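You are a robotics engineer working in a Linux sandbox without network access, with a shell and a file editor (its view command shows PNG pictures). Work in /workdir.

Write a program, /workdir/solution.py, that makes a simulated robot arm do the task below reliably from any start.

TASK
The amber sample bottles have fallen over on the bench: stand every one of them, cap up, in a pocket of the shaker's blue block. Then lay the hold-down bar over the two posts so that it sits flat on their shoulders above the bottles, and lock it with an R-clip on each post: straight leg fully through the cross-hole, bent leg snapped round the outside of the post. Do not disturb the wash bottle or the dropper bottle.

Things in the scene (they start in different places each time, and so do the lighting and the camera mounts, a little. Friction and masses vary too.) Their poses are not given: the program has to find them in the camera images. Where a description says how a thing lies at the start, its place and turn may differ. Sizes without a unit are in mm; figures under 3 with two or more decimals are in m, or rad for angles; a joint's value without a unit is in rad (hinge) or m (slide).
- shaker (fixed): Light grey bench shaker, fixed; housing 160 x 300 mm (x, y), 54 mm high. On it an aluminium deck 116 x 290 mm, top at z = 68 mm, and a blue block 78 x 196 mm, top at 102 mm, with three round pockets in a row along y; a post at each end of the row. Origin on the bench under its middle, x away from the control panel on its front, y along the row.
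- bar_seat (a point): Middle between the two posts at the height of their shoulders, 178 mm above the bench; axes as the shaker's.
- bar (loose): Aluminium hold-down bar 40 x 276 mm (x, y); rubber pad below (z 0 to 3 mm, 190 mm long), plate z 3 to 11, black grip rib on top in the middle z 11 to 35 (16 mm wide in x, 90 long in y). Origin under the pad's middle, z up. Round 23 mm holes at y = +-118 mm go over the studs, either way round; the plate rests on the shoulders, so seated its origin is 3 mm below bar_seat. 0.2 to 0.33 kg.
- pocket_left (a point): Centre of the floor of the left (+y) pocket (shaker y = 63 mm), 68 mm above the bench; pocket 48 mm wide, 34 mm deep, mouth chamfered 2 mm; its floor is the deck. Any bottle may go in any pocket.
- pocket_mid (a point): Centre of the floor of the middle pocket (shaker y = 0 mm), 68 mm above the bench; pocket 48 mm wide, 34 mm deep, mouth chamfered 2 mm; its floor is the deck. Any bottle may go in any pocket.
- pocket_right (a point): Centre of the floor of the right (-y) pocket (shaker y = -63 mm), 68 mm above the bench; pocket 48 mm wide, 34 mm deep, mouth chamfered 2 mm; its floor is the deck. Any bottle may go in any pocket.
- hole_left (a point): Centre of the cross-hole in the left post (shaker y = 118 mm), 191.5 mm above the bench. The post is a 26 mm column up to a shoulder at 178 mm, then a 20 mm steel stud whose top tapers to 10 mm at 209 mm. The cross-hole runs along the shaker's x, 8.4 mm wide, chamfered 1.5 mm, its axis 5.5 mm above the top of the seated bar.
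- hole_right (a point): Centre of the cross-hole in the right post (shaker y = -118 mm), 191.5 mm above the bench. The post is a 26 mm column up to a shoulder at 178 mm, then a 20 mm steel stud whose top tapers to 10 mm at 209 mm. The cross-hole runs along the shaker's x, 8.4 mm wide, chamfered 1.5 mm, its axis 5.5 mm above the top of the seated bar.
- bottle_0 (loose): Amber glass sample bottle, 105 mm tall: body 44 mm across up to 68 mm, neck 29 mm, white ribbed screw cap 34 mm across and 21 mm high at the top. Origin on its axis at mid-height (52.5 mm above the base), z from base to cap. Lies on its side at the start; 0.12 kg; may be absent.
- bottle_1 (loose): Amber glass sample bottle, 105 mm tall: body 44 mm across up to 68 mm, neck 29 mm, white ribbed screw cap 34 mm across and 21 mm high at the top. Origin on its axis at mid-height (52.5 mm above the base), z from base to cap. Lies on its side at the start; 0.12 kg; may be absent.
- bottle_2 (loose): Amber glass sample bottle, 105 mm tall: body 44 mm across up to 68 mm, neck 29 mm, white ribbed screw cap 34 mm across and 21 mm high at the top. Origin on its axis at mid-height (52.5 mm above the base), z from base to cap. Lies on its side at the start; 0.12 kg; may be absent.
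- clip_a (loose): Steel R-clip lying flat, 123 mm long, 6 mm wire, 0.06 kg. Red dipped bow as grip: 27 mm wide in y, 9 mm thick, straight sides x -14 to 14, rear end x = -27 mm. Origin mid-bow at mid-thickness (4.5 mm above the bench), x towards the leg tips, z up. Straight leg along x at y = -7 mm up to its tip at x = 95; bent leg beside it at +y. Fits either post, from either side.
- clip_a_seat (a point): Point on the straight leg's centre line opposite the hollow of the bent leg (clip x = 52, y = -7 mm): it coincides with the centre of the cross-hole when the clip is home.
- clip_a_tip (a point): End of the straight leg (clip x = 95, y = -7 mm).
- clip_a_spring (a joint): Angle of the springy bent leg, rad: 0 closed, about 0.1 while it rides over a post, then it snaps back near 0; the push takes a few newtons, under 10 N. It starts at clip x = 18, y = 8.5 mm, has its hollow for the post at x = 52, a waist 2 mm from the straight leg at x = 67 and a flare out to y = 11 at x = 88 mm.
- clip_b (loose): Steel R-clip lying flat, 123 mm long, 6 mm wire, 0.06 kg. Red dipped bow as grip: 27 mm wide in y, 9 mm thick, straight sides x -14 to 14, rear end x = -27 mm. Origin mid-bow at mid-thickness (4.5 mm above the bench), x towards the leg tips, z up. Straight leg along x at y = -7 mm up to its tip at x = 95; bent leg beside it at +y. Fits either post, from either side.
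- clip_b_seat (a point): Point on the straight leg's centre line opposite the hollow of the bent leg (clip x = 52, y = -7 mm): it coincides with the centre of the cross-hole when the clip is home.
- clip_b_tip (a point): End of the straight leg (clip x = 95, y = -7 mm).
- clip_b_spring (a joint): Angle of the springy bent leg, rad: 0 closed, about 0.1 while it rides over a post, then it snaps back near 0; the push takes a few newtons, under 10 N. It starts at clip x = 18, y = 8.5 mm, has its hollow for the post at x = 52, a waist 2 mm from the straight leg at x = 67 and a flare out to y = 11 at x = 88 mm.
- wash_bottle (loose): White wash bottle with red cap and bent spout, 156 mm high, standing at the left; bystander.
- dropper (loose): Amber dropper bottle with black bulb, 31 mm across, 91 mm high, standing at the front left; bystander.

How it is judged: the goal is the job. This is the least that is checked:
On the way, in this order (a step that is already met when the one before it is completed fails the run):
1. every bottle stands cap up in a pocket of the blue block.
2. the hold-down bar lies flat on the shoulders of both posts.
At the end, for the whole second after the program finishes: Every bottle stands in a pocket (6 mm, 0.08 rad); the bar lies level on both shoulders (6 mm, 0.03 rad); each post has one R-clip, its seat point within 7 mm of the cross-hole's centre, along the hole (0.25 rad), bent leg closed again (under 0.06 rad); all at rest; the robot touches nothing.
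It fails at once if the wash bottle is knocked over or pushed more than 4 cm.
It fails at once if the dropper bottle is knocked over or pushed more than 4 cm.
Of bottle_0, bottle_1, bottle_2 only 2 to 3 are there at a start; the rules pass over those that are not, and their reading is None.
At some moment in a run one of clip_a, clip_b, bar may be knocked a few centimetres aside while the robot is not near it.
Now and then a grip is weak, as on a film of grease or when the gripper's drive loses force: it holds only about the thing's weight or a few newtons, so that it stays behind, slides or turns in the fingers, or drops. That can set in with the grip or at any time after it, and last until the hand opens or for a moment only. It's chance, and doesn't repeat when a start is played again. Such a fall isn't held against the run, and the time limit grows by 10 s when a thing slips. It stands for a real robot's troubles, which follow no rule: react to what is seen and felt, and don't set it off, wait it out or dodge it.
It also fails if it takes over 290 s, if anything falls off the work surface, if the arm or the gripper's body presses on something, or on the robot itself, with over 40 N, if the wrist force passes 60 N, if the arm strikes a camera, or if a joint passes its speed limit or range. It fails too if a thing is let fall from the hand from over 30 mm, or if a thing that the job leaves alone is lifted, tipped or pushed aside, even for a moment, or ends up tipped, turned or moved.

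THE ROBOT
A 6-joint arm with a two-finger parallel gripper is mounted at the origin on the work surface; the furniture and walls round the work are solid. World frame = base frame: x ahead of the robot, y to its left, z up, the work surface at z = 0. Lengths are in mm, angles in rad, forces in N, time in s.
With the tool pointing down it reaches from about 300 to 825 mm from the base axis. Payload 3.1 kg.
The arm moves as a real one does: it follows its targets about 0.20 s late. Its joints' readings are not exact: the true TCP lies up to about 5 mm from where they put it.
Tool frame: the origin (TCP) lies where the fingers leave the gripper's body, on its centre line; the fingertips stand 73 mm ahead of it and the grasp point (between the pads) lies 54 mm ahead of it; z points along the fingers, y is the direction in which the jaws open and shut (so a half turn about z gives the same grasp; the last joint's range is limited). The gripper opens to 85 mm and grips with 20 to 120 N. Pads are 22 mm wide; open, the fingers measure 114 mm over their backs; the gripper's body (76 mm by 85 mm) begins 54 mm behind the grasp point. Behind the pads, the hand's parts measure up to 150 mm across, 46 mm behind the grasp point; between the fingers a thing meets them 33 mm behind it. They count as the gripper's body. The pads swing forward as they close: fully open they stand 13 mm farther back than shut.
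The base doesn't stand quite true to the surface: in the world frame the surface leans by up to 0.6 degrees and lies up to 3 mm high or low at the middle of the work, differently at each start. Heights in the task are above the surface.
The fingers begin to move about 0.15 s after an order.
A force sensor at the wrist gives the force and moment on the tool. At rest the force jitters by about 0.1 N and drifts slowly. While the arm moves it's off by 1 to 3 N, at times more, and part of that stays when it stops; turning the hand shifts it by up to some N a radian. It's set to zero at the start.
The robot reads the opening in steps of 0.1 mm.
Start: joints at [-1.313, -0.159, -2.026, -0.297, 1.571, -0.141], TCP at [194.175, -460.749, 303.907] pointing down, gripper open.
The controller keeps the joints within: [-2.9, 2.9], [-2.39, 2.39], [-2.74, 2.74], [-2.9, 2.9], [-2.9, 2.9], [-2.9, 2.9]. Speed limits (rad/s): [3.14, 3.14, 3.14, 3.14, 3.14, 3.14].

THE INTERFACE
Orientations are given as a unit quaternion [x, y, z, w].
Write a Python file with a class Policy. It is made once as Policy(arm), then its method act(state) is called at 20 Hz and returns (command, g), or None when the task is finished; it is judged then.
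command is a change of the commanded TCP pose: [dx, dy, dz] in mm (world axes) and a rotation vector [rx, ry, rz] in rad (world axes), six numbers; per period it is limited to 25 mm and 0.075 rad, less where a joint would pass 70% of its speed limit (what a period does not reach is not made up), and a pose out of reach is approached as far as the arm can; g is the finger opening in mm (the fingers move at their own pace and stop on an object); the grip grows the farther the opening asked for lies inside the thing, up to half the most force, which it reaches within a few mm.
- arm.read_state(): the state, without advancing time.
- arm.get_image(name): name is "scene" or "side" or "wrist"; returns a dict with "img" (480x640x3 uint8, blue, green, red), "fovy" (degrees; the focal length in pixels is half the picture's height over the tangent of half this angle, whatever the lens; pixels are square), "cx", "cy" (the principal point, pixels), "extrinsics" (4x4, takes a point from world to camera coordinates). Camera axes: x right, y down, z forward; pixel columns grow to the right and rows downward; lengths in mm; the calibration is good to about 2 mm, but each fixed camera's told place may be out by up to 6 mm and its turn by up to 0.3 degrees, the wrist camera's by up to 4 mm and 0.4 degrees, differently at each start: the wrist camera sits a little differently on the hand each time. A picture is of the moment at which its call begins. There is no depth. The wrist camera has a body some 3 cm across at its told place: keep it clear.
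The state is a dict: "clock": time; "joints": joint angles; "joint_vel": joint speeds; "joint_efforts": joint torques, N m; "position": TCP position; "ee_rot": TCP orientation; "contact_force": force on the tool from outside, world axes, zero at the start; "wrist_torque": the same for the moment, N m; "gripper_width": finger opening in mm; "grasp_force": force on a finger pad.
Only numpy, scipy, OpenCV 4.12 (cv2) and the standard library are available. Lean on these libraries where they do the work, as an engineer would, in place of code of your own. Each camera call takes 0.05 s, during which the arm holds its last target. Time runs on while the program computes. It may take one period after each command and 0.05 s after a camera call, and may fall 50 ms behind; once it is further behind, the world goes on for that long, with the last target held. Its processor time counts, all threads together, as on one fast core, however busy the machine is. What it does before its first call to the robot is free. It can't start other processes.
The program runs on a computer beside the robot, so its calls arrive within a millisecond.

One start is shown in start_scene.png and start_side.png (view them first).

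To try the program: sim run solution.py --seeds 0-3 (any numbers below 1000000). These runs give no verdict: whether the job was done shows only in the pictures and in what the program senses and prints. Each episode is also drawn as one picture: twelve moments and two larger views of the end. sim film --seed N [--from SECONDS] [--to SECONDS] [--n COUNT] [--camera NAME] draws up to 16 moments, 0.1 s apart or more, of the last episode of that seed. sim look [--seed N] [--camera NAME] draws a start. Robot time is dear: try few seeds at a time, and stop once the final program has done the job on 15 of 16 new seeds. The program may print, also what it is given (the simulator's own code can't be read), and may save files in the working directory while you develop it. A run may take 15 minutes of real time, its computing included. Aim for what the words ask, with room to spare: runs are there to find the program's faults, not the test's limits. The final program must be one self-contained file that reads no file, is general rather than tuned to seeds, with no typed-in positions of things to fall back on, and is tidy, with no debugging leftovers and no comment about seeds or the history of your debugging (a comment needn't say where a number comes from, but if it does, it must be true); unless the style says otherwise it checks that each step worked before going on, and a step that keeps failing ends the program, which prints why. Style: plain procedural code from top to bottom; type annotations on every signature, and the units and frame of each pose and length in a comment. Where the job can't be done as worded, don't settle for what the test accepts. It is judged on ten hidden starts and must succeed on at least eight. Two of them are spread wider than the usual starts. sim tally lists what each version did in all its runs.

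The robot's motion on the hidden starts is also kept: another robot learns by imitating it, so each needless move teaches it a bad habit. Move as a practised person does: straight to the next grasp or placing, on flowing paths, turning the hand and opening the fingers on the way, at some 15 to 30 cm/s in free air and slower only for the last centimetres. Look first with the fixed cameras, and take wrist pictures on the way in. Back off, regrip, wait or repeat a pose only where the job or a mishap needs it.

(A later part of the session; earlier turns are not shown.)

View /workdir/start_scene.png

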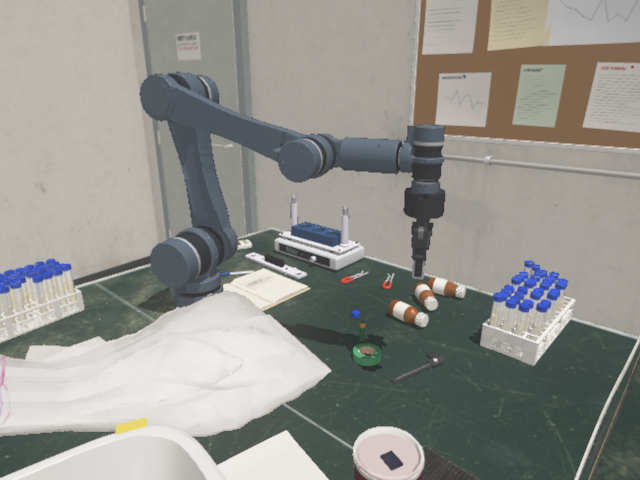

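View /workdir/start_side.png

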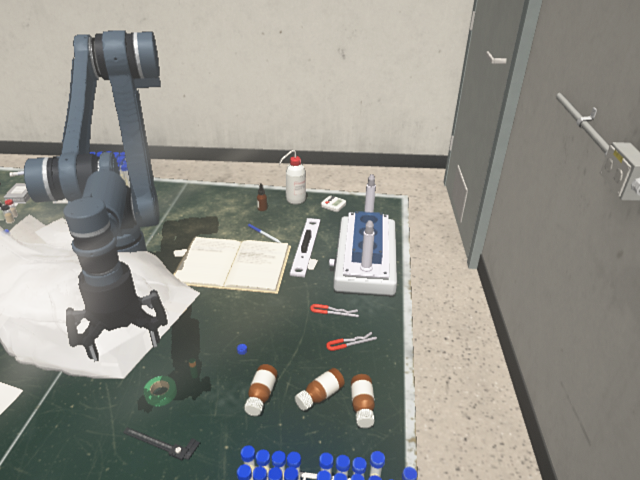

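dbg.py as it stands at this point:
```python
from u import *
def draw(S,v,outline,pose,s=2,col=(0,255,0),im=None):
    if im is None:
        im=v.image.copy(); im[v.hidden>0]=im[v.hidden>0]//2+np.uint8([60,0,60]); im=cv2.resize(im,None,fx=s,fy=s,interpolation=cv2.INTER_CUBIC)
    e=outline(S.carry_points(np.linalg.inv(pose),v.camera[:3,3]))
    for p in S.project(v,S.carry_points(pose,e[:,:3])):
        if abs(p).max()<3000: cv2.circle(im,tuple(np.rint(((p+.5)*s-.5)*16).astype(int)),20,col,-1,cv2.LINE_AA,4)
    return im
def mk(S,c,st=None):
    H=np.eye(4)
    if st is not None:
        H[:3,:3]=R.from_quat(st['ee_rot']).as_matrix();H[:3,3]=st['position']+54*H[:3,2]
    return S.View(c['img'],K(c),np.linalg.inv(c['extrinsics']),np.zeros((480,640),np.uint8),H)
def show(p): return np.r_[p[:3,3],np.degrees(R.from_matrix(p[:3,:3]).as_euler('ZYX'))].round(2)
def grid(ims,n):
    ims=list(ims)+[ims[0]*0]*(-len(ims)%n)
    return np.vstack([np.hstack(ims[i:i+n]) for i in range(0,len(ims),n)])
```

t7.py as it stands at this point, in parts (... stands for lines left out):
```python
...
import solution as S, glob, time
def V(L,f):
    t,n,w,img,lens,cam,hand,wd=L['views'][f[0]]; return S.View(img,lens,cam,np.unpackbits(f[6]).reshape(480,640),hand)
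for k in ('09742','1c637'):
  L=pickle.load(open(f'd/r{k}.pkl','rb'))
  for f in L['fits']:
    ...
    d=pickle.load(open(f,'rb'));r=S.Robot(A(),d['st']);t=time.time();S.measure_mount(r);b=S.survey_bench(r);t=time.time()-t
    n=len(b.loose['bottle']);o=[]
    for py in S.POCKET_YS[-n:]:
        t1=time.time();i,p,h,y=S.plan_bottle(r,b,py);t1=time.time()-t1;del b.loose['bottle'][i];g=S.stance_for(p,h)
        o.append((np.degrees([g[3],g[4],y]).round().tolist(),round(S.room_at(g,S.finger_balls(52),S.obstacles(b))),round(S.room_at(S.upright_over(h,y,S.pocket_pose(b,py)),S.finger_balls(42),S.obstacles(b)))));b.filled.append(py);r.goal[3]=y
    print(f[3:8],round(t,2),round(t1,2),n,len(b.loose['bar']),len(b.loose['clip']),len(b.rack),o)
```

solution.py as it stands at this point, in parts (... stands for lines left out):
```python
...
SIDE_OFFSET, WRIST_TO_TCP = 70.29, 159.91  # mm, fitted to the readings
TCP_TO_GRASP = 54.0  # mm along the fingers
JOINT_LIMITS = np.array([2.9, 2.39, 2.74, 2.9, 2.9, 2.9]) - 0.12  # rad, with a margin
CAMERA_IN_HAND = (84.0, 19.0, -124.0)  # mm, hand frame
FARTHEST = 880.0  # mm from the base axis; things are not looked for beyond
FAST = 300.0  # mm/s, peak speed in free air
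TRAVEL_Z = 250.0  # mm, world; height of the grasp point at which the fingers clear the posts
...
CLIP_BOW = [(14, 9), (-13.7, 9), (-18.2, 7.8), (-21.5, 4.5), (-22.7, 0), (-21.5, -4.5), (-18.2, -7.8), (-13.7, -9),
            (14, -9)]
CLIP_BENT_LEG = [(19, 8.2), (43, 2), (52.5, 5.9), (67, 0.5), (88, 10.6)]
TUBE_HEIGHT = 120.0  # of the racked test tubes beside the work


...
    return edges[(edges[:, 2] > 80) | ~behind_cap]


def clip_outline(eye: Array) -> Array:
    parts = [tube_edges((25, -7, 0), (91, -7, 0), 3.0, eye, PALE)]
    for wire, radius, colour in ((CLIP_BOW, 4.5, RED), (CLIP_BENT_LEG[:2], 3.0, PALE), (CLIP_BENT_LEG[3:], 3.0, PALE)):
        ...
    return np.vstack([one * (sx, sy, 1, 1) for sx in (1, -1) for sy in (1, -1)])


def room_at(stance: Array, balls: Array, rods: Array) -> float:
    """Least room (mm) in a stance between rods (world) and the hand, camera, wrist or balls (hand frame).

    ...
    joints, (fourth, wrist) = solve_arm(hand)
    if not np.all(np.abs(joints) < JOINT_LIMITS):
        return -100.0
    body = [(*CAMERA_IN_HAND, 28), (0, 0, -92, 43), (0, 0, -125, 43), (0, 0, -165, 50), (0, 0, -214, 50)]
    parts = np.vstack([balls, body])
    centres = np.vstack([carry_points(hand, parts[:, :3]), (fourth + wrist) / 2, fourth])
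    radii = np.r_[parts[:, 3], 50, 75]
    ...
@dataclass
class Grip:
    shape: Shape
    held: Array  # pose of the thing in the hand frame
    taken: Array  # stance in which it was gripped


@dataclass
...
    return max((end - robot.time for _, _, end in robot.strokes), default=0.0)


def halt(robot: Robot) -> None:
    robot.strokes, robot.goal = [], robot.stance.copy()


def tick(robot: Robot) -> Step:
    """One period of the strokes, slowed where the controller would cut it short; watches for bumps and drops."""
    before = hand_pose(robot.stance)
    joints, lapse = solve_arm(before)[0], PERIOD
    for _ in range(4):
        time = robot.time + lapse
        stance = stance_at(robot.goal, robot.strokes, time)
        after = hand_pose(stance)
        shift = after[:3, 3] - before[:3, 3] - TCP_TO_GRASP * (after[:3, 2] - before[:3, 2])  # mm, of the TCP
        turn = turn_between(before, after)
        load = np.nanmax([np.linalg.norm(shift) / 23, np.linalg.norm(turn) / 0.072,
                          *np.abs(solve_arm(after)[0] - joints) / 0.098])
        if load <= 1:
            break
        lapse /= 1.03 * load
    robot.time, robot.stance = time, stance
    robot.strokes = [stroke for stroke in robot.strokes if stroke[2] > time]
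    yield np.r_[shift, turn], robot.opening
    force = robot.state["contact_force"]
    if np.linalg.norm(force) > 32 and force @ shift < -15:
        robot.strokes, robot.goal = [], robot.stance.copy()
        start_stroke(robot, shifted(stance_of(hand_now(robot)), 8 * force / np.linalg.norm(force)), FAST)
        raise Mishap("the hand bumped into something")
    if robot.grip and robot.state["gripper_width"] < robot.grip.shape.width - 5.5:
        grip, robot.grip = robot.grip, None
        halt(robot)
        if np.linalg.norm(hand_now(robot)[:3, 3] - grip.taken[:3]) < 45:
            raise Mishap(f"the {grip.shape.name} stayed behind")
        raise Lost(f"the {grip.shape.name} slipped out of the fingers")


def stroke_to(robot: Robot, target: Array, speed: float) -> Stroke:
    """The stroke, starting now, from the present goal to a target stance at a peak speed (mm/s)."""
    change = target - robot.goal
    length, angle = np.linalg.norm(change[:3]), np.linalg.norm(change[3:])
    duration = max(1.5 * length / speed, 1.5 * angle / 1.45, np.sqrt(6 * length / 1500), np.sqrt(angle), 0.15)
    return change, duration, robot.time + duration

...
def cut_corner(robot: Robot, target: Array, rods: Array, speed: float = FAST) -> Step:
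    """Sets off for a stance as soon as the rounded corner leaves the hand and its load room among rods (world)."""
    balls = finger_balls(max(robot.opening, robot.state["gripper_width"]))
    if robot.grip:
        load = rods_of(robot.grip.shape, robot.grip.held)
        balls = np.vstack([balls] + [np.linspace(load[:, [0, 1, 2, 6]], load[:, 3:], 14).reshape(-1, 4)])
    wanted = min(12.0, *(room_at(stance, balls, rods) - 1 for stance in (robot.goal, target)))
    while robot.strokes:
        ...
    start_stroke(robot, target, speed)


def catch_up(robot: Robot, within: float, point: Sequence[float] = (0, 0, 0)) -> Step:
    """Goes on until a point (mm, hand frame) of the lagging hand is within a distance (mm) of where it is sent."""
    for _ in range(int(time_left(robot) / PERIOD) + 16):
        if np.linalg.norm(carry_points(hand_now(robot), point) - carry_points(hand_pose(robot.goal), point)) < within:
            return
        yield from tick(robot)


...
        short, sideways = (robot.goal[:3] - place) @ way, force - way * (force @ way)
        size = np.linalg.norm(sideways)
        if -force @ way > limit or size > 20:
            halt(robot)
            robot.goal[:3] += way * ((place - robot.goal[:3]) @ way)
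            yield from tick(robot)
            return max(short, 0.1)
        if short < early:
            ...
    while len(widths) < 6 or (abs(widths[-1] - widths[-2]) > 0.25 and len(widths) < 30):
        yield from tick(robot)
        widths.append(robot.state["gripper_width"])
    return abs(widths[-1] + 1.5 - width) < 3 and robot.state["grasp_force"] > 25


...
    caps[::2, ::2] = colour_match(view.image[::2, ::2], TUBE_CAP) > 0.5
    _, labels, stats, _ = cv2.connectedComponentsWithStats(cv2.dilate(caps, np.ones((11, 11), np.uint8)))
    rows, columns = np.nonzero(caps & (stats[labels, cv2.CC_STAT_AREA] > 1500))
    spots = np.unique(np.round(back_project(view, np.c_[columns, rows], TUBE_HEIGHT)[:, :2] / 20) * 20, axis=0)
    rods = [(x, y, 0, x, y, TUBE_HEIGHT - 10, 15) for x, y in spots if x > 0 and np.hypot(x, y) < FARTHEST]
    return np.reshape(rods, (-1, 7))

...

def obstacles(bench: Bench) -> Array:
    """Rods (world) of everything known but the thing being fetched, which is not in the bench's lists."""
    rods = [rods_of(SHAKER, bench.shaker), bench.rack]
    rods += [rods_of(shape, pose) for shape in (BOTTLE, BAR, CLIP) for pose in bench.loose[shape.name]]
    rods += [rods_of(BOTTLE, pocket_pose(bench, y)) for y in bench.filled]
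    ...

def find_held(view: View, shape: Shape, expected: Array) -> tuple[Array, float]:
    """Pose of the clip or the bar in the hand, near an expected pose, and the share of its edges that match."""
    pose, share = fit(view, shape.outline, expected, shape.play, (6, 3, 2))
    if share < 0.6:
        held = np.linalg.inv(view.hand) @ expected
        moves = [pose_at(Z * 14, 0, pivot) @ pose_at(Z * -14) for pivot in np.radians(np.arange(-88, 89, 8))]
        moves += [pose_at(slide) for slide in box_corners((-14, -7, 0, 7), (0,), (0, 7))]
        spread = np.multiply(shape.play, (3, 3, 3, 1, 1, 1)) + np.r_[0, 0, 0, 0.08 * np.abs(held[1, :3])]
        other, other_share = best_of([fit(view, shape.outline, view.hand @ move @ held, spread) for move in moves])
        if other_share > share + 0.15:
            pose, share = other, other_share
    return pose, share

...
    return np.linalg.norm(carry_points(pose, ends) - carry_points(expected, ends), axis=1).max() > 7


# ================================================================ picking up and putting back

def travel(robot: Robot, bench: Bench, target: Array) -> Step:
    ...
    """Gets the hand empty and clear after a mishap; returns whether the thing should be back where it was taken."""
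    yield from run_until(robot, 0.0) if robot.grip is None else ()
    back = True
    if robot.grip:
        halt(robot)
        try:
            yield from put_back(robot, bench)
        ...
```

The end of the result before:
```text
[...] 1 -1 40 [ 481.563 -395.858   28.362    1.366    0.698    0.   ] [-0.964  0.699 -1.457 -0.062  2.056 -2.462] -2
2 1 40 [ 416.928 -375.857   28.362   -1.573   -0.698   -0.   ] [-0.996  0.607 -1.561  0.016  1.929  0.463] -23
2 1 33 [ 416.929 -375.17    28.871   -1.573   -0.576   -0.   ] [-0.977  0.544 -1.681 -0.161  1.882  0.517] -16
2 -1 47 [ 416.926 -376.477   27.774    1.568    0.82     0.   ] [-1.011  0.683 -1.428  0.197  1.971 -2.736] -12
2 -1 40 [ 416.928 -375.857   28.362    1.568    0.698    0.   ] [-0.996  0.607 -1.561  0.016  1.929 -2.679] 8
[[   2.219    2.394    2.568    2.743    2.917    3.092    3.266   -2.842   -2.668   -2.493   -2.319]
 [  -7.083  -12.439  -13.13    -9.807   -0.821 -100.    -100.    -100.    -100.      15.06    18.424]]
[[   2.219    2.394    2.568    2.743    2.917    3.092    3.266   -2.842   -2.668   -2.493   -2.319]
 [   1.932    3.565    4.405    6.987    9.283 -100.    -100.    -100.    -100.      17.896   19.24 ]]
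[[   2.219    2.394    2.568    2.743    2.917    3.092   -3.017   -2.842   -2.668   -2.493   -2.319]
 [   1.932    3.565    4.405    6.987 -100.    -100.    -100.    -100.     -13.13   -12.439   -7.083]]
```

```bash
cd /workdir; cat > t9.py <<'E'
from dbg import *
import solution as S
d=pickle.load(open('d/s1f354.pkl','rb'))
a,b=mk(S,d['side']),mk(S,d['scene'])
m=S.colour_match(a.image,S.TUBE_CAP)>.5; m[:420]=0; r,c=np.nonzero(m)
im=[]
for h in (90,105,120,135):
    P=S.back_project(a,np.c_[c,r],h); print(h,S.colours_at(b,P,S.TUBE_CAP,0).mean(),P[:,1].max())
    o=cv2.resize(b.image[230:390,450:610],None,fx=3,fy=3)
    for p in S.project(b,P[::9]): cv2.circle(o,(int((p[0]-450)*3),int((p[1]-230)*3)),1,(0,255,255))
    for y in (-520,-540): cv2.polylines(o,[((S.project(b,np.array([[350.,y,0],[650,y,0]]))-(450,230))*3).astype('int32')],False,(0,0,255))
    im.append(o)
cv2.imwrite('a.png',np.hstack(im))
E
python3 t9.py
```

View /workdir/a.png

```text
90 0.17223198594024605 -520.9111806219096
105 0.22202694786174576 -531.0680081443211
120 0.29466900995899237 -541.2248356667325
135 0.3022847100175747 -551.3816631891438
```

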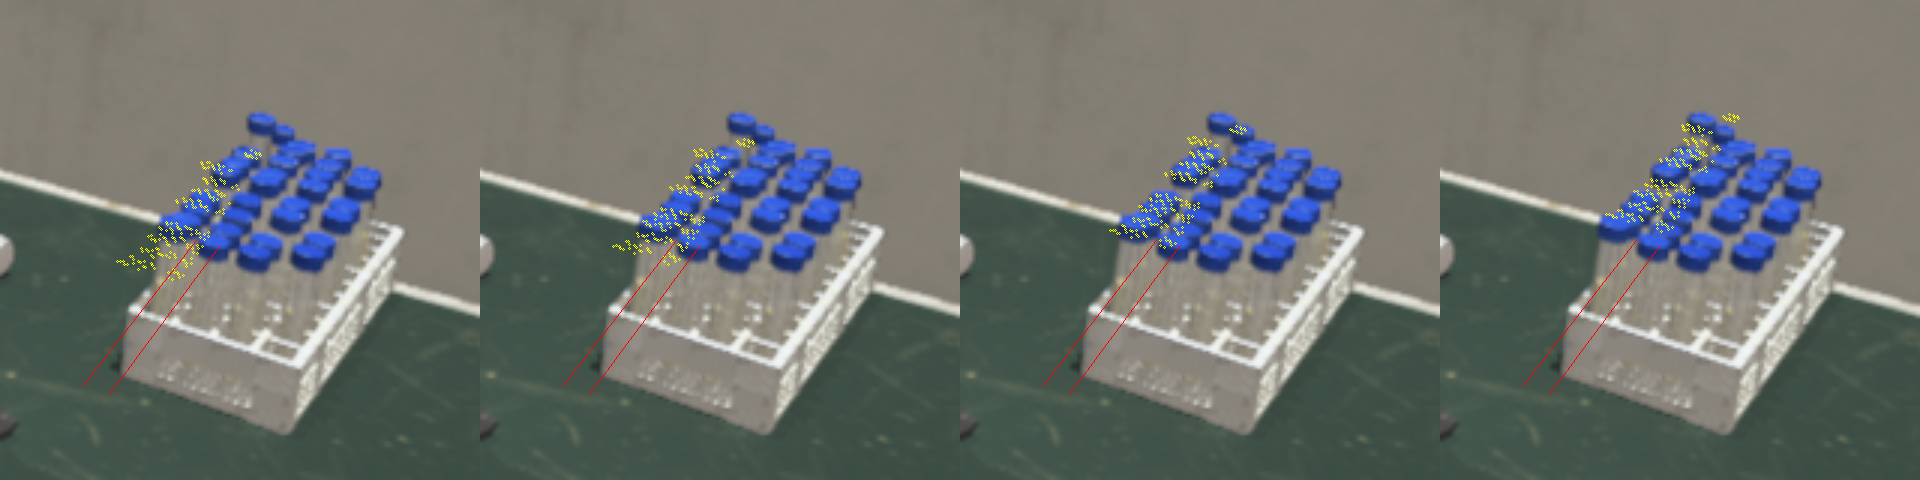

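```bash
cd /workdir; python3 - <<'E'
s=open('solution.py').read()
def rep(a,b,n=1):
    global s
    assert s.count(a)>=1,a
    s=s.replace(a,b)
rep("TUBE_HEIGHT = 120.0","TUBE_HEIGHT = 128.0")
rep("""[:, :2] / 20) * 20, axis=0)
    rods = [(x, y, 0, x, y, TUBE_HEIGHT - 10, 15) for""","""[:, :2] / 12) * 12, axis=0)
    rods = [(x, y, 0, x, y, TUBE_HEIGHT - 4, 8) for""")
rep("""    body = [(*CAMERA_IN_HAND, 28), (0, 0, -92, 43), (0, 0, -125, 43), (0, 0, -165, 50), (0, 0, -214, 50)]
    parts = np.vstack([balls, body])""","""    parts = np.vstack([balls, HAND_BALLS])""")
rep("CAMERA_IN_HAND = (84.0, 19.0, -124.0)  # mm, hand frame\n","""HAND_BALLS = [(84, 19, -124, 28), (0, 0, -92, 43), (0, 0, -128, 45), (0, 0, -175, 38), (0, 0, -214, 42),
              (0, 0, -255, 40)]  # centre and radius (mm, hand frame): the camera, then the gripper's body and wrist
BASE_ROD = (0, 0, 0, 0, 0, 250, 90)  # mm, world
""")
rep("rods = [rods_of(SHAKER, bench.shaker), bench.rack]","rods = [rods_of(SHAKER, bench.shaker), bench.rack, BASE_ROD]")
rep("""    held: Array  # pose of the thing in the hand frame
    taken""","""    held: Array  # pose of the thing in the hand frame
    width: float  # mm between the pads
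    taken""")
# motion
a=s.index('def halt('); b=s.index('def stroke_to')
s=s[:a]+'''def halt(robot: Robot) -> None:
    robot.strokes, robot.goal = [], robot.stance.copy()


def pull_back(robot: Robot, target: Array) -> Step:
    """Drops the strokes under way and goes to a stance as fast as the controller allows."""
    robot.strokes, robot.goal = [(target - robot.stance, PERIOD, robot.time + PERIOD)], target.copy()
    yield from run_until(robot, 0.0)


def tick(robot: Robot) -> Step:
    """One period of the strokes, slowed where the controller would cut it short; watches for bumps and drops."""
    before = hand_pose(robot.stance)
    joints, lapse = solve_arm(before)[0], PERIOD
    for _ in range(8):
        time = robot.time + lapse
        stance = stance_at(robot.goal, robot.strokes, time)
        after = hand_pose(stance)
        shift = after[:3, 3] - before[:3, 3] - TCP_TO_GRASP * (after[:3, 2] - before[:3, 2])  # mm, of the TCP
        turn = turn_between(before, after)
        load = np.nanmax([np.linalg.norm(shift) / 23, np.linalg.norm(turn) / 0.072,
                          *np.abs(solve_arm(after)[0] - joints) / 0.098])
        if load <= 1:
            break
        lapse /= 1.03 * load
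    robot.time, robot.stance = time, stance
    robot.strokes = [stroke for stroke in robot.strokes if stroke[2] > time]
    yield np.r_[shift, turn], robot.opening
    force = robot.state["contact_force"]
    if np.linalg.norm(force) > 32 and force @ shift < -15:
        yield from pull_back(robot, np.r_[hand_now(robot)[:3, 3] + 8 * force / np.linalg.norm(force), stance[3:]])
        raise Mishap("the hand bumped into something")
    if robot.grip and robot.state["gripper_width"] < robot.grip.width - 5.5:
        grip, robot.grip = robot.grip, None
        if np.linalg.norm(hand_now(robot)[:3, 3] - grip.taken[:3]) < 45:
            raise Mishap(f"the {grip.shape.name} stayed behind")
        raise Lost(f"the {grip.shape.name} slipped out of the fingers")


'''+s[b:]
rep("""            halt(robot)
            robot.goal[:3] += way * ((place - robot.goal[:3]) @ way)
            yield from tick(robot)
""","""            yield from pull_back(robot, shifted(robot.stance, way * ((place - robot.stance[:3]) @ way)))
""")
rep('''def catch_up(robot: Robot, within: float, point: Sequence[float] = (0, 0, 0)) -> Step:
    """Goes on until a point (mm, hand frame) of the lagging hand is within a distance (mm) of where it is sent."""
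    for _ in range(int(time_left(robot) / PERIOD) + 16):
        if np.linalg.norm(carry_points(hand_now(robot), point) - carry_points(hand_pose(robot.goal), point)) < within:
            return
''','''def catch_up(robot: Robot, within: float | Sequence[float], point: Sequence[float] = (0, 0, 0)) -> Step:
    """Goes on until a point (mm, hand frame) of the lagging hand is near where it is sent.

    `within` says how near (mm): one distance, or one for each world axis."""
    for _ in range(int(time_left(robot) / PERIOD) + 16):
        behind = carry_points(hand_pose(robot.goal), point) - carry_points(hand_now(robot), point)
        if np.linalg.norm(behind / within) < 1:
            return
''')
rep('robot.state["grasp_force"] > 25','robot.state["grasp_force"] > FIRM')
rep("TRIES = 5","FIRM = 30.0  # N on a pad; a grip with less is weak\nTRIES = 5")
rep('''    pose, share = fit(view, shape.outline, expected, shape.play, (6, 3, 2))
    if share < 0.6:
        held = np.linalg.inv(view.hand) @ expected
        moves''','''    held = np.linalg.inv(view.hand) @ expected
    spread = np.multiply(shape.play, (2, 2, 2, 1, 1, 1)) + np.r_[0, 0, 0, 0.08 * np.abs(held[1, :3])]
    pose, share = fit(view, shape.outline, expected, spread, (8, 4, 3, 2))
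    if np.linalg.norm(turn_between(expected, pose)) < 0.1:  # smaller turns between the pads can't be told from above
        pose, share = fit(view, shape.outline, expected, shape.play, (8, 4, 2))
    if share < 0.65:
        moves''')
rep("""        spread = np.multiply(shape.play, (3, 3, 3, 1, 1, 1)) + np.r_[0, 0, 0, 0.08 * np.abs(held[1, :3])]
""","")
a=s.index('# ================================================================ picking'); b=s.index('class Policy')
s=s[:a]+'''# ================================================================ picking up and putting down

def travel(robot: Robot, bench: Bench, target: Array) -> Step:
    """Sets off for a stance: directly if it is close by, else in an arc over the posts."""
    rods = obstacles(bench)
    if np.linalg.norm(target[:2] - robot.goal[:2]) > 60 or np.linalg.norm(target[3:] - robot.goal[3:]) > 0.5:
        height = max(TRAVEL_Z + (70 if robot.grip else 0), target[2], robot.goal[2])
        yield from glide(robot, raised(robot.goal, height), lead=0.6)
        yield from cut_corner(robot, raised(target, height), rods)
        yield from run_until(robot, max(0.45 * time_left(robot), 0.5))
    yield from cut_corner(robot, target, rods)


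def take_hold(robot: Robot, shape: Shape, pose: Array, held: Array, width: float) -> Step:
    """From just above it, grips a thing at a pose, `width` (mm) across, so that it sits at `held` (hand frame)."""
    if (yield from feel_way(robot, stance_for(pose, held), 90, 12, robot.state["contact_force"], 2.5)):
        yield from glide(robot, shifted(robot.goal, Z * 1.5))
    if not (yield from close_on(robot, width)):
        raise Mishap(f"the fingers got no firm hold of the {shape.name}")
    robot.grip = Grip(shape, np.linalg.inv(hand_now(robot)) @ pose, width, robot.goal.copy())


def sight_loose(view: View, shape: Shape, pose: Array, spread: Array) -> tuple[Array, Array] | None:
    """Pose of the thing that a wrist picture shows nearest to a pose, and the flip (own frame) that this took."""
    upright = shape is BOTTLE and pose[2, 2] > 0.8
    yaws = np.zeros(1) if upright else np.radians(np.arange(-42, 43, 3))
    choices = []
    for flip in (pose_at(), pose_at(roll=np.pi)) if shape is CLIP else (pose_at(),):
        found = search(view, shape, pose @ flip, yaws, 4, (70, 70), 0.72)
        for other in sorted(found, key=lambda other: np.linalg.norm(other[:3, 3] - pose[:3, 3]))[:3]:
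            seen, share = fit(view, shape.outline, other, spread)
            if share > 0.5:
                choices.append((share - np.linalg.norm(seen[:3, 3] - pose[:3, 3]) / 400, seen, flip))
                break
    return max(choices, key=lambda choice: choice[0])[1:] if choices else None


def pick_up(robot: Robot, bench: Bench, shape: Shape, pose: Array, held: Array, width: float) -> Step:
    """Grips the thing seen near a pose, `width` (mm) across, looking again on the way in.

    `held` is the pose that it is to have in the hand frame."""
    on_bench = abs(pose[2, 3] - shape.rest[2, 3]) < 12
    spread = np.r_[6, 6, 6, 0.08 * np.abs(pose[2, :3]) + (0.006 if on_bench else 0.05)]
    standoff = Z * (50 if shape is BOTTLE else 42)  # mm above the grasp at which the fingers are clear of the thing
    roomy = room_at(stance_for(pose, held), finger_balls(width + 18), obstacles(bench)) > 2
    robot.opening = width + (18 if roomy else 10)
    yield from travel(robot, bench, shifted(stance_for(pose, held), standoff))
    yield from run_until(robot, 0.3)
    sighting = sight_loose(take_view(robot, "wrist"), shape, pose, spread)
    if sighting is None:
        yield from catch_up(robot, 25)
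        sighting = sight_loose(take_view(robot, "wrist"), shape, pose, spread)
    if sighting is None:
        raise Lost(f"the {shape.name} is not where it was seen")
    pose, held = sighting[0], held @ sighting[1]
    yield from glide(robot, shifted(stance_for(pose, held), standoff), lead=0.15)
    closer, share = fit(take_view(robot, "wrist"), shape.outline, pose, spread / 3, (8, 4, 2))
    pose = closer if share > 0.5 else pose
    if room_at(stance_for(pose, held), finger_balls(robot.opening), obstacles(bench)) < -12:
        raise Lost(f"the {shape.name} has moved to where the hand has no room")
    yield from glide(robot, shifted(stance_for(pose, held), standoff * 0.6), 200, lead=0.25)
    yield from take_hold(robot, shape, pose, held, width)


def lift(robot: Robot, height: float) -> Step:
    """Starts to raise the grasp point to a height (mm, world); returns once the thing is off the bench."""
    start_stroke(robot, raised(robot.goal, height), FAST)
    while robot.stance[2] < min(robot.grip.taken[2] + 45, height - 1):
        yield from tick(robot)


def check_grip(robot: Robot) -> None:
    """Makes sure, by feel and by a wrist picture, that a thing just lifted is held firmly and as it was gripped."""
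    if robot.state["grasp_force"] < FIRM:
        raise Mishap(f"the grip on the {robot.grip.shape.name} is weak")
    if measure_held(take_view(robot, "wrist"), robot.grip):
        raise Mishap(f"the {robot.grip.shape.name} has slipped in the fingers")


def put_back(robot: Robot, bench: Bench) -> Step:
    """Lays the thing in the hand down where it was taken; one that hangs askew is drawn out flat on the way down."""
    grip = robot.grip
    if np.linalg.norm(robot.goal[:2] - grip.taken[:2]) > 50:
        middle = hand_pose(grip.taken)[:3, :3] @ carry_points(grip.held, grip.shape.probes[:, :3].mean(axis=0))
        yield from travel(robot, bench, shifted(grip.taken, np.r_[middle[:2], 115]))
        yield from catch_up(robot, 15)
    yield from feel_way(robot, shifted(grip.taken, Z * -0.5), 90, 14, robot.state["contact_force"], 1.5)


# ================================================================ the bottles

@dataclass
class BottlePlan:
    index: int  # in the bench's list
    pose: Array  # with its -x side to the hand
    held: Array  # pose in the hand frame
    yaw: float  # rad, of the hand at the pocket
    room: float  # mm round the hand at the grasp


def bottle_held(side: int, slant: float, height: float = CAP_MIDDLE) -> Array:
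    """Pose (hand frame) of a bottle gripped at a height (mm) above its base.

    The fingers slant (rad) from square to it towards its base; the camera is on the cap's side (1) or not (-1)."""
    on_axis = np.array([height, 0, BOTTLE_RADIUS + 1, 0 if side > 0 else np.pi, -side * slant, 0])
    return np.linalg.inv(hand_pose(on_axis) @ pose_at(Z * -7)) @ BOTTLE.rest


def upright_over(held: Array, yaw: float, base: Array) -> Array:
    """Stance, near a yaw (rad), that stands a bottle at `held` (pose in the hand frame) upright on the pose `base`."""
    axis = held[:3, 2]
    hand = hand_pose(np.array([0, 0, 0, yaw, np.arctan2(axis[0], -axis[2]), 0]))
    hand[:3, :3] = Rotation.from_rotvec(np.cross(hand[:3, :3] @ axis, base[:3, 2])).as_matrix() @ hand[:3, :3]
    hand[:3, 3] = base[:3, 3] - hand[:3, :3] @ held[:3, 3]
    return stance_of(hand)


def pocket_yaws(bench: Bench, pocket: float, held: Array) -> tuple[Array, Array]:
    """Yaws (rad) at which the hand could stand a bottle at `held` (hand frame) in a pocket, and the room (mm) at each."""
    base, lean = pocket_pose(bench, pocket), held[0, 2]
    turns = np.arange(-180, 180, 15) if abs(lean) < 0.4 else np.arange(-40, 51, 10) + (0 if lean > 0 else 180)
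    stances = np.array([upright_over(held, heading(base[:3, 0]) + turn, base) for turn in np.radians(turns)])
    balls, rods = finger_balls(42), obstacles(replace(bench, rack=bench.rack[:0]))
    return stances[:, 3], np.array([room_at(stance, balls, rods) for stance in stances])


def plan_bottle(robot: Robot, bench: Bench, pocket: float) -> BottlePlan:
    """Chooses a bottle and a grip for the pocket at y (mm, shaker frame): with room, and with little turning."""
    bottles, balls, plans = bench.loose["bottle"], finger_balls(50), []
    others = [obstacles(replace(bench, loose={**bench.loose, "bottle": bottles[:i] + bottles[i + 1:]}))
              for i in range(len(bottles))]
    for side, slant, dislike in ((1, 40, 0.0), (1, 33, 0.3), (-1, 42, 0.0), (-1, 33, 0.3)):
        held = bottle_held(side, np.radians(slant))
        yaws, rooms = pocket_yaws(bench, pocket, held)
        for index, bottle in enumerate(bottles):
            spins = np.radians(np.arange(0, 360, 30)) if bottle[2, 2] > 0.8 else [heading(-bottle[2, :2])]
            for pose in (bottle @ pose_at(yaw=spin) for spin in spins):
                grasp = stance_for(pose, held)
                room = room_at(grasp, balls, others[index])
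                costs = np.abs(yaws - grasp[3]) + 0.6 * np.maximum(8 - rooms, 0) + 2 * np.maximum(-rooms, 0)
                cost = (costs.min() + abs(grasp[3] - robot.goal[3]) + np.linalg.norm(grasp[:2] - robot.goal[:2]) / 500
                        + dislike + 0.5 * max(10 - room, 0) + 100 * (room < 0))
                plans.append((cost, BottlePlan(index, pose, held, yaws[costs.argmin()], room)))
    return min(plans, key=lambda pair: pair[0])[1]


def shift_bottle(robot: Robot, bench: Bench, pose: Array) -> Step:
    """Moves a bottle that can't be gripped aslant where it lies (a pose) to bare bench; returns its new pose."""
    view, rods, balls = take_view(robot, "side"), obstacles(bench), finger_balls(60)
    held = max((bottle_held(side, 0.0, 45) for side in (1, -1)),
               key=lambda held: min(room_at(stance_for(pose, held), balls, rods), 10) - abs(stance_for(pose, held)[3]))
    spots = []
    for distance in range(0, 401, 50):
        for spot in ring_points((*pose[:2, 3], 0), distance, 1 + distance // 12):
            there = pose_at(spot, heading(-bench.shaker[:3, 1])) @ BOTTLE.rest
            patch = carry_points(there, box_corners((BOTTLE_RADIUS,), (-60, 0, 60), (-30, 50, 130)))
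            bare = colours_at(view, patch, DARK, 0.0).mean() > 0.85 and colours_at(view, patch, BLUE, 1.0).max() < 0.5
            room = min(room_at(stance_for(there, way), balls, rods) for way in (held, bottle_held(1, np.radians(40))))
            if bare and min(room, room_at(stance_for(there, held), load_balls(BOTTLE, held), rods)) > 20:
                spots.append(there)
        if spots:
            break
    else:
        raise GiveUp("a bottle can't be gripped where it lies, and there is no room to move it to")
    yield from pick_up(robot, bench, BOTTLE, pose, held, 2 * BOTTLE_RADIUS)
    down = stance_for(spots[0], robot.grip.held)
    yield from glide(robot, shifted(robot.goal, Z * 90), lead=0.2)
    yield from travel(robot, bench, shifted(down, Z * 40))
    yield from catch_up(robot, 20)
    yield from feel_way(robot, shifted(down, Z * -8), 60, 6, robot.state["contact_force"])
    yield from let_go(robot, 62)
    yield from glide(robot, shifted(robot.goal, Z * 60), lead=0.1)
    return spots[0]


def stands_in(view: View, bench: Bench, pocket: float) -> bool:
    """Whether a wrist picture shows a bottle standing in the pocket at y (mm, shaker frame)."""
    base = pocket_pose(bench, pocket)
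    below = pose_at(Z * (BLOCK_Z - DECK_Z))

    def above_block(eye: Array) -> Array:
        edges = bottle_outline(eye)
        return edges[edges[:, 2] > below[2, 3]]

    pose, share = fit(view, above_block, base, (2, 2, 1.5, 0.02, 0.02, 1e-4), (10, 5, 3, 2))
    return share > 0.45 and np.linalg.norm(carry_points(pose, Z * CAP_MIDDLE) - carry_points(base, Z * CAP_MIDDLE)) < 8


def bottle_over(bench: Bench, pocket: float, plan: BottlePlan, grip: Grip, offset: Sequence[float]) -> Array:
    """Stance with the held bottle upright and its base at an offset (mm, shaker axes) from a pocket's floor."""
    return upright_over(grip.held, plan.yaw, pocket_pose(bench, pocket) @ pose_at(offset))


def sight_pocket(robot: Robot, bench: Bench, pocket: float, plan: BottlePlan) -> None:
    """Measures the held bottle and the shaker; if the bottle has turned in the fingers, the hand's yaw is chosen anew."""
    view = take_view(robot, "wrist")
    if measure_held(view, robot.grip):
        yaws, rooms = pocket_yaws(bench, pocket, robot.grip.held)
        if rooms.max() < 2:
            raise Mishap("the bottle has turned too far in the fingers")
        plan.yaw = yaws[np.argmin(np.abs(yaws - plan.yaw) + 0.6 * np.maximum(8 - rooms, 0))]
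    measure_shaker(view, bench, robot.grip)


def stand_bottle(robot: Robot, bench: Bench, pocket: float, plan: BottlePlan) -> Step:
    """Fetches a bottle as planned and stands it in the pocket at y (mm, shaker frame), coming in from the front."""
    yield from pick_up(robot, bench, BOTTLE, plan.pose, plan.held, BOTTLE.width)
    grip = robot.grip
    yield from lift(robot, grip.taken[2] + 100)
    if carry_points(np.linalg.inv(bench.shaker), grip.taken[:3])[0] > -60 and grip.taken[2] > 50:
        yield from travel(robot, bench, bottle_over(bench, pocket, plan, grip, (-95, -25, 60)))
    else:
        yield from cut_corner(robot, bottle_over(bench, pocket, plan, grip, (-95, -25, 60)), obstacles(bench))
    yield from run_until(robot, time_left(robot) - 0.15)
    check_grip(robot)
    yield from run_until(robot, 0.35)
    sight_pocket(robot, bench, pocket, plan)
    yield from cut_corner(robot, bottle_over(bench, pocket, plan, grip, Z * 54), obstacles(bench), 220)
    yield from run_until(robot, 0.1)
    for nudge in ((0, 0), (0, 0), (3, 0), (-3, 0)):
        sight_pocket(robot, bench, pocket, plan)
        if not bench.shaker_measured:
            raise Mishap("the block is not recognised from close by")
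        start_stroke(robot, bottle_over(bench, pocket, plan, grip, (*nudge, 41)), 120)
        yield from catch_up(robot, (2.5, 2.5, 20), grip.held[:3, 3])
        floor = bottle_over(bench, pocket, plan, grip, (*nudge, -1))
        if (yield from feel_way(robot, floor, 75, 12, robot.state["contact_force"], 1.2)) < 7:
            break
        print(f"At {robot.state['clock']:.1f} s the bottle caught on the pocket's mouth.")
        yield from glide(robot, raised(robot.goal, floor[2] + 50), 120)
        yield from catch_up(robot, 5)
    else:
        raise Mishap("the bottle does not go into the pocket")
    yield from let_go(robot, 43)
    yield from glide(robot, shifted(robot.goal, Z * 20 - 45 * hand_pose(robot.goal)[:3, 2]), 200, lead=0.1)
    if not stands_in(take_view(robot, "wrist"), bench, pocket):
        raise Lost("the bottle does not stand in its pocket")
    bench.filled.append(pocket)


# ================================================================ the bar

def plan_bar(robot: Robot, bench: Bench, pose: Array) -> tuple[Array, Array]:
    """The bar's pose, named the way round that is best to grip, and its pose in the hand frame."""
    held = np.linalg.inv(hand_pose(np.array([0, 0, 33, np.pi / 2, 0, 0])))
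    ways = [pose, pose @ pose_at(yaw=np.pi)]
    grasps = [stance_for(way, held) for way in ways]
    costs = [abs(grasp[3] - robot.goal[3]) + max(5 - room_at(grasp, finger_balls(34), obstacles(bench)), 0)
             for grasp in grasps]
    return ways[int(np.argmin(costs))], held


def lies_on_posts(view: View, bench: Bench) -> bool:
    """Whether a wrist picture shows the bar lying level on both shoulders."""
    seat, holes = seat_pose(bench), box_corners((0,), POST_YS, (0,))
    pose, share = fit(view, bar_outline, seat, (2, 2, 3, 0.02, 0.005, 0.01), (10, 5, 3, 2))
    return share > 0.45 and np.linalg.norm(carry_points(pose, holes) - carry_points(seat, holes), axis=1).max() < 6


def bar_over(bench: Bench, grip: Grip, height: float) -> Array:
    """Stance with the held bar at a height (mm) above its seat, the way round that it was taken."""
    reversed_ends = (hand_pose(grip.taken) @ grip.held)[:3, 1] @ bench.shaker[:3, 1] < 0
    return stance_for(seat_pose(bench) @ pose_at(Z * height, np.pi * reversed_ends), grip.held)


def lay_bar(robot: Robot, bench: Bench, pose: Array) -> Step:
    """Fetches the bar at a pose by its rib and lays it over the studs on the posts' shoulders."""
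    yield from pick_up(robot, bench, BAR, *plan_bar(robot, bench, pose), BAR.width)
    grip = robot.grip
    yield from lift(robot, max(bar_over(bench, grip, 55)[2], grip.taken[2] + 50))
    yield from run_until(robot, 0.7)
    check_grip(robot)
    yield from cut_corner(robot, bar_over(bench, grip, 52), obstacles(bench))
    yield from run_until(robot, 0.1)
    for nudge in (0, 0, 4, -4):
        view = take_view(robot, "wrist")
        measure_held(view, grip)
        measure_shaker(view, bench, grip)
        along = nudge * bench.shaker[:3, 1]
        start_stroke(robot, shifted(bar_over(bench, grip, 39), along), 120)
        yield from catch_up(robot, (3.5, 3.5, 20))
        seat = shifted(bar_over(bench, grip, -1.5), along)
        if (yield from feel_way(robot, seat, 60, 13, robot.state["contact_force"], 1.2)) < 7:
            break
        print(f"At {robot.state['clock']:.1f} s the bar caught on a stud.")
        yield from glide(robot, raised(robot.goal, seat[2] + 50), 120)
        yield from catch_up(robot, 5)
    else:
        raise Mishap("the bar does not go over the studs")
    yield from let_go(robot, 34)
    yield from glide(robot, raised(robot.goal, TRAVEL_Z), lead=0.1)
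    if not lies_on_posts(take_view(robot, "wrist"), bench):
        raise Lost("the bar does not lie on the shoulders")
    bench.bar_seated = True


# ================================================================ the clips

def clip_held(depth: float) -> Array:
    """Pose (hand frame) of a clip with its tip under the camera and its mid-plane `depth` (mm) behind the fingertips."""
    return pose_at((0, 0, fingertip_reach(CLIP.width - 2) - depth), roll=np.pi)


def plan_clip(bench: Bench, pose: Array) -> Array:
    """The pose (hand frame) in which to hold the clip at a pose: tip under the camera if the arm allows."""
    held = clip_held(2.8) @ pose_at(roll=0 if pose[2, 2] > 0 else np.pi)
    rooms = [room_at(stance_for(pose, way), finger_balls(37), obstacles(bench)) for way in (held, pose_at(yaw=np.pi) @ held)]
    return held if rooms[0] > min(rooms[1], 0) - 5 else pose_at(yaw=np.pi) @ held


def clip_at_post(bench: Bench, post: float, held: Array, tip: Sequence[float]) -> Array:
    """Pose of a clip, held as `held` (hand frame) by an upright hand, in line with the hole of the post at y (mm).

    Its tip is at `tip` (mm) from the hole's centre: onward, along the shaker's y, and up."""
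    lie = np.diag([*np.sign(np.diag(held)[:3]) * (1, -1, -1), 1])
    return bench.shaker @ pose_at((0, post + tip[1], HOLE_Z + tip[2])) @ lie @ pose_at(tip[0] * X - CLIP_TIP)


def tip_at(bench: Bench, post: float, grip: Grip, tip: Sequence[float]) -> Array:
    """Stance that puts the held clip's tip at `tip` (mm; onward, sideways, up) from the hole of the post at y (mm)."""
    return stance_for(clip_at_post(bench, post, grip.held, tip), grip.held)


def clip_depth(bench: Bench, post: float, pose: Array) -> tuple[float, float]:
    """How far (mm) a clip at a pose has yet to go through the post at y (mm), and how far (mm) it is off the hole."""
    hole = carry_points(np.linalg.inv(pose) @ bench.shaker, (0, post, HOLE_Z)) - CLIP_SEAT
    return float(hole[0]), float(np.linalg.norm(hole[1:]))


def find_in_post(view: View, bench: Bench, post: float, held: Array) -> Array | None:
    """Pose of a clip that a wrist picture shows hanging in the post at y (mm), put there as `held` (hand frame)."""
    fits = []
    for tip in range(43, -6, -6):
        level = clip_at_post(bench, post, held, (tip, 0, 0))
        hole = CLIP_TIP - tip * X
        guess = level @ pose_at(hole, pitch=-0.11 * np.sign(level[2, 2])) @ pose_at(-hole)
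        fits.append(fit(view, clip_outline, guess, (3, 2, 3, 0.06, 0.04, 0.04)))
        if fits[-1][1] > 0.7:
            break
    pose, share = best_of(fits)
    return pose if share > 0.5 and clip_depth(bench, post, pose)[1] < 8 else None


def thread_clip(robot: Robot, bench: Bench, post: float, pose: Array) -> Step:
    """Fetches the clip at a pose and puts its tip into the cross-hole of the post at y (mm, shaker frame)."""
    yield from pick_up(robot, bench, CLIP, pose, plan_clip(bench, pose), CLIP.width)
    grip, rods = robot.grip, obstacles(bench)
    before = tip_at(bench, post, grip, (-50, 0, 6))
    way = np.linspace(raised(grip.taken, before[2]), before, 12)
    if min(room_at(stance, load_balls(CLIP, grip.held), rods) for stance in way) < 15:
        before[2] += 36  # over the posts
    yield from lift(robot, max(before[2], grip.taken[2] + 50))
    yield from run_until(robot, 0.75)
    check_grip(robot)
    yield from cut_corner(robot, before, rods)
    yield from run_until(robot, 0.45)
    # A level run-in takes up the elbow's play before the tip is over the bar.
    yield from cut_corner(robot, tip_at(bench, post, grip, (-42, 0, 4)), rods, 150)
    yield from run_until(robot, 0.15)
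    measure_shaker(take_view(robot, "wrist"), bench, grip)
    for nudge in ((0, 0.5), (0, 3), (0, -2), (2.5, 0.5), (-2.5, 0.5)):
        start_stroke(robot, tip_at(bench, post, grip, (-17, nudge[0], nudge[1] + 0.5)), 90)
        yield from catch_up(robot, (4, 1.8, 1.8), carry_points(grip.held, CLIP_TIP))
        view = take_view(robot, "wrist")
        if measure_held(view, grip):
            yield from glide(robot, shifted(robot.goal, -25 * (view.hand @ grip.held)[:3, 0]), 120)
            raise Mishap("the clip has slipped in the fingers")
        measure_shaker(view, bench, grip)
        rest = robot.state["contact_force"]
        start_stroke(robot, tip_at(bench, post, grip, (-15, *nudge)), 30)
        if not (yield from feel_way(robot, tip_at(bench, post, grip, (6, *nudge)), 38, 10, rest, 6)):
            return
        print(f"At {robot.state['clock']:.1f} s the clip's tip missed the hole.")
        yield from glide(robot, tip_at(bench, post, grip, (-26, 0, 3)), 60)
    raise Mishap("the clip's tip does not find the hole")


def regrip_clip(robot: Robot, pose: Array) -> Step:
    """Grips a clip that hangs in a post at a pose, coming from just above it."""
    held = clip_held(8) @ np.diag([*np.sign(np.diag(pose)[:3]), 1])
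    for _ in range(TRIES):
        yield from glide(robot, shifted(stance_for(pose, held), Z * 25), 150)
        try:
            return (yield from take_hold(robot, CLIP, pose, held, CLIP.width))
        except Mishap as mishap:
            print(f"At {robot.state['clock']:.1f} s {mishap}.")
            yield from let_go(robot, 45)
    raise GiveUp("the clip in the post can't be gripped")


def lock_post(robot: Robot, bench: Bench, post: float, pose: Array) -> Step:
    """Takes the clip at a pose and pushes it home through the cross-hole of the post at y (mm, shaker frame)."""
    short, off = clip_depth(bench, post, pose)
    if off < 8 and short < 50:
        yield from let_go(robot, 45)
        yield from travel(robot, bench, np.r_[pose[:2, 3], TRAVEL_Z, heading(bench.shaker[:3, 0]), 0, 0])
        yield from run_until(robot, 0.0)
        yield from regrip_clip(robot, pose)
    else:
        yield from thread_clip(robot, bench, post, pose)
    for _ in range(TRIES):
        grip, robot.grip = robot.grip, None  # in the hole the clip can't drop, even if the pads slide off its bow
        home = tip_at(bench, post, grip, (CLIP_TIP[0] - CLIP_SEAT[0] + 0.5, 0, 0.5))
        yield from feel_way(robot, home, 65, 22, robot.state["contact_force"], 1.8)
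        yield from let_go(robot, 45)
        yield from glide(robot, raised(robot.goal, TRAVEL_Z), lead=0.0)
        pose = find_in_post(take_view(robot, "wrist"), bench, post, grip.held)
        if pose is None:
            raise Lost("the clip is not in the post")
        if abs(clip_depth(bench, post, pose)[0]) < 4:
            bench.clipped.append(pose)
            return
        print(f"At {robot.state['clock']:.1f} s the clip is not home yet.")
        yield from regrip_clip(robot, pose)
    raise GiveUp("the clip does not snap home")


# ================================================================ mishaps

def find_fallen(view: View, bench: Bench, shape: Shape, spot: Array) -> Array | None:
    """Pose of a thing that has fallen near a spot (mm, world x and y), on whatever and however aslant it lies."""
    known = {"bottle": [pocket_pose(bench, y) for y in bench.filled], "clip": bench.clipped, "bar": []}[shape.name]
    view = masked(view, [solid for pose in known + bench.loose[shape.name] for solid in solids_of(shape, pose)])
    slopes = {"bottle": (0, 0.4, -0.4, -0.9, -np.pi / 2), "clip": (0, 0.4, -0.4, 0.8, -0.8), "bar": (0, 0.3)}[shape.name]
    yaws, grid, fits = np.radians(np.arange(0, 360, 5)), 7 if shape is BAR else 4, []
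    for height in (0, 35, 70, 105, 140, 175):
        for slope in slopes:
            sloped = pose_at((*spot, height), roll=slope) if shape is BAR else pose_at((*spot, height), pitch=slope)
            for flip in (0, np.pi) if shape is CLIP else (0,):
                found = search(view, shape, sloped @ shape.rest @ pose_at(roll=flip), yaws, grid, (200, 200), 0.75)
                fits += [fit(view, shape.outline, pose, (20, 20, 20, 0.2, 0.2, 0.2), (12, 8, 6, 3, 2)) for pose in found[:1]]
    pose, share = best_of(fits)
    return pose if share > 0.55 else None


def note_placed(view: View, bench: Bench, shape: Shape, place: float) -> bool:
    """Whether a wrist picture shows that a thing has ended up in its place after all; if so, the bench notes it."""
    if shape is BAR:
        bench.bar_seated = lies_on_posts(view, bench)
        return bench.bar_seated
    if shape is BOTTLE:
        landed = [y for y in POCKET_YS if y not in bench.filled and stands_in(view, bench, y)]
        bench.filled += landed[:1]
        return bool(landed)
    poses = [find_in_post(view, bench, place, clip_held(0) @ pose_at(roll=flip)) for flip in (0, np.pi)]
    home = [pose for pose in poses if pose is not None and abs(clip_depth(bench, place, pose)[0]) < 4]
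    bench.clipped += home[:1]
    return bool(home)


def find_again(robot: Robot, bench: Bench, shape: Shape, place: float, spot: Array) -> Step:
    """Looks for a thing lost near a spot (mm, world x and y); returns whether it has turned up in its place.

    First the side camera is asked, then the wrist camera from above, then both fixed ones with the arm aside."""
    count = len(bench.loose[shape.name]) + 1
    for camera in ("side", "wrist", "side", "scene"):
        if camera == "wrist":
            yaw = heading(spot)
            yield from travel(robot, bench, np.r_[spot + 20 * np.array([np.cos(yaw), np.sin(yaw)]), 320, yaw, 0, 0])
        elif robot.goal[2] == 320:
            yield from travel(robot, bench, START_STANCE)
        yield from catch_up(robot, 2)
        view = take_view(robot, camera)
        if camera != "wrist":
            found = survey_loose(view, bench, shape)[:count]
        elif note_placed(view, bench, shape, place):
            return True
        else:
            fallen = find_fallen(view, bench, shape, spot)
            found = [] if fallen is None else bench.loose[shape.name] + [fallen]
        if len(found) == count:
            bench.loose[shape.name] = found
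            return False
    raise GiveUp(f"a {shape.name} is not to be found")


def recover(robot: Robot, bench: Bench, shape: Shape) -> Step:
    """Gets the hand empty and clear after a mishap; returns whether the thing got lost on the way."""
    halt(robot)
    lost = False
    if robot.grip:
        try:
            yield from put_back(robot, bench)
        except Mishap as mishap:
            if robot.grip:
                raise GiveUp(f"the {shape.name} can't be put back: {mishap}") from mishap
            print(f"At {robot.state['clock']:.1f} s {mishap}.")
            lost = isinstance(mishap, Lost)
            halt(robot)
    yield from let_go(robot, max(robot.state["gripper_width"] + 10, shape.width + 10))
    yield from glide(robot, shifted(robot.goal, Z * 60), lead=0.1)
    return lost


# ================================================================ the job

def place_one(robot: Robot, bench: Bench, shape: Shape, place: float = 0.0) -> Step:
    """Brings one thing of a shape to its pocket or post at y = `place` (mm, shaker frame), trying again if need be."""
    if not bench.loose[shape.name] and (yield from find_again(robot, bench, shape, place, robot.goal[:2])):
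        return
    for _ in range(TRIES):
        loose = bench.loose[shape.name]
        if shape is BOTTLE:
            plan = plan_bottle(robot, bench, place)
            pose = plan.pose
            del loose[plan.index]
        else:
            pose = loose.pop(int(np.argmin([np.linalg.norm(other[:2, 3] - robot.goal[:2]) for other in loose])))
        try:
            if shape is BAR:
                yield from lay_bar(robot, bench, pose)
            elif shape is CLIP:
                yield from lock_post(robot, bench, place, pose)
            elif plan.room >= 0:
                yield from stand_bottle(robot, bench, place, plan)
            else:
                loose.append((yield from shift_bottle(robot, bench, pose)))
                continue
            return
        except Mishap as mishap:
            print(f"At {robot.state['clock']:.1f} s {mishap}.")
            lost = isinstance(mishap, Lost)
        if not (yield from recover(robot, bench, shape)) and not lost:
            loose.append(pose)
        elif (yield from find_again(robot, bench, shape, place, hand_now(robot)[:2, 3])):
            return
    raise GiveUp(f"{TRIES} tries to place a {shape.name} have failed")


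def refresh(robot: Robot, bench: Bench, shape: Shape, most: int) -> None:
    """Takes the poses of the loose things of a shape, at most so many, from a new side picture unless it misses one."""
    found = survey_loose(take_view(robot, "side"), bench, shape)[:most]
    if len(found) >= len(bench.loose[shape.name]):
        bench.loose[shape.name] = found


def do_job(robot: Robot) -> Step:
    measure_mount(robot)
    bench = survey_bench(robot)
    left, middle, right = POCKET_YS
    pockets = (left, middle, right) if len(bench.loose["bottle"]) == 3 else (middle, right, left)
    while bench.loose["bottle"] or len(bench.filled) < 2:
        yield from place_one(robot, bench, BOTTLE, next(y for y in pockets if y not in bench.filled))
        if len(bench.filled) < len(pockets):
            refresh(robot, bench, BOTTLE, len(pockets) - len(bench.filled))
    yield from place_one(robot, bench, BAR)
    for post in POST_YS:
        refresh(robot, bench, CLIP, len(POST_YS) - len(bench.clipped))
        yield from place_one(robot, bench, CLIP, post)
    yield from catch_up(robot, 3)
    print(f"Done: {len(bench.filled)} bottles stand in the block and the bar is locked on both posts.")


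'''+s[b:]
rep('''    if robot.grip:
        load = rods_of(robot.grip.shape, robot.grip.held)
        balls = np.vstack([balls] + [np.linspace(load[:, [0, 1, 2, 6]], load[:, 3:], 14).reshape(-1, 4)])
''','''    if robot.grip:
        balls = np.vstack([balls, load_balls(robot.grip.shape, robot.grip.held)])
''')
rep('''def room_at(''','''def load_balls(shape: Shape, held: Array) -> Array:
    """Rows of centre and radius (mm, hand frame) that fill a thing at `held` (pose in the hand frame)."""
    rods = rods_of(shape, held)
    return np.linspace(rods[:, [0, 1, 2, 6]], rods[:, 3:], 14).reshape(-1, 4)


def room_at(''')
rep('''    below = pose_at(Z * (BLOCK_Z - DECK_Z))

    def above_block(eye: Array) -> Array:
        edges = bottle_outline(eye)
        return edges[edges[:, 2] > below[2, 3]]

    pose, share = fit(view, above_block, base,''','''    pose, share = fit(view, pocketed_outline, base,''')
rep('''def clip_outline(''','''def pocketed_outline(eye: Array) -> Array:
    edges = bottle_outline(eye)
    return edges[edges[:, 2] > BLOCK_Z - DECK_Z]


def clip_outline(''')
open('solution.py','w').write(s)
t=open('t7.py').read()
t=t[:t.index("for k in ('09742'")]+t[t.index('class A:'):]
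t=t.replace("i,p,h,y=S.plan_bottle(r,b,py)","pl=S.plan_bottle(r,b,py);i,p,h,y=pl.index,pl.pose,pl.held,pl.yaw")
open('t7.py','w').write(t)
E
python3 t7.py
```

```text
0.pkl 0.73 0.06 2 1 2 94 [([-87.0, -40.0, -34.0], 31, 16), ([-106.0, -40.0, -4.0], 31, 9)]
1.pkl 0.68 0.06 3 1 2 80 [([-61.0, -40.0, 3.0], 16, 9), ([-83.0, -40.0, -17.0], 24, 9), ([-98.0, -40.0, -17.0], 31, 9)]
1f354 0.58 0.04 3 1 2 68 [([-131.0, -33.0, 7.0], 18, 9), ([90.0, 42.0, 157.0], 8, 6), ([78.0, 42.0, 157.0], 8, 6)]
24618 0.38 0.04 2 1 2 82 [([-75.0, -40.0, -37.0], 31, 16), ([83.0, 42.0, 153.0], 19, 2)]
2ef6b 0.4 0.04 3 1 2 66 [([-76.0, -40.0, 4.0], 15, 9), ([99.0, 42.0, 154.0], 13, 6), ([58.0, 42.0, 154.0], 44, 6)]
52887 0.6 0.05 3 1 2 28 [([-97.0, -40.0, 4.0], 12, 9), ([65.0, 42.0, 164.0], 44, 9), ([95.0, 42.0, 154.0], 44, 6)]
60d1b 0.62 0.06 3 1 2 53 [([-73.0, -40.0, 5.0], 31, 9), ([-91.0, -40.0, -15.0], 31, 9), ([-103.0, -40.0, -15.0], 31, 9)]
621da 0.67 0.06 3 1 2 76 [([-82.0, -40.0, 7.0], 12, 9), ([68.0, 42.0, 157.0], 41, 6), ([86.0, 33.0, 157.0], 1, 4)]
632f2 0.61 0.05 3 1 2 70 [([-76.0, -40.0, 6.0], 31, 9), ([77.0, 42.0, 166.0], 25, 9), ([83.0, 42.0, 156.0], 44, 6)]
77a0d 0.56 0.07 3 1 2 92 [([-88.0, -40.0, 14.0], 24, 9), ([-84.0, -40.0, -6.0], 16, 9), ([-92.0, -33.0, -6.0], 16, 8)]
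884a3 0.63 0.06 2 1 2 97 [([-135.0, -40.0, -44.0], 31, 16), ([98.0, 33.0, 156.0], 16, 4)]
89a1f 0.46 0.04 3 1 2 80 [([-63.0, -40.0, 8.0], 18, 9), ([88.0, 42.0, 158.0], 20, 6), ([-102.0, -40.0, -12.0], 31, 9)]
cd861 0.44 0.04 2 1 2 30 [([-80.0, -40.0, -45.0], 14, 16), ([-104.0, -40.0, -15.0], 31, 9)]
dc716 0.6 0.05 2 1 2 81 [([-97.0, -40.0, -39.0], 11, 16), ([94.0, 42.0, 151.0], 8, 2)]
```

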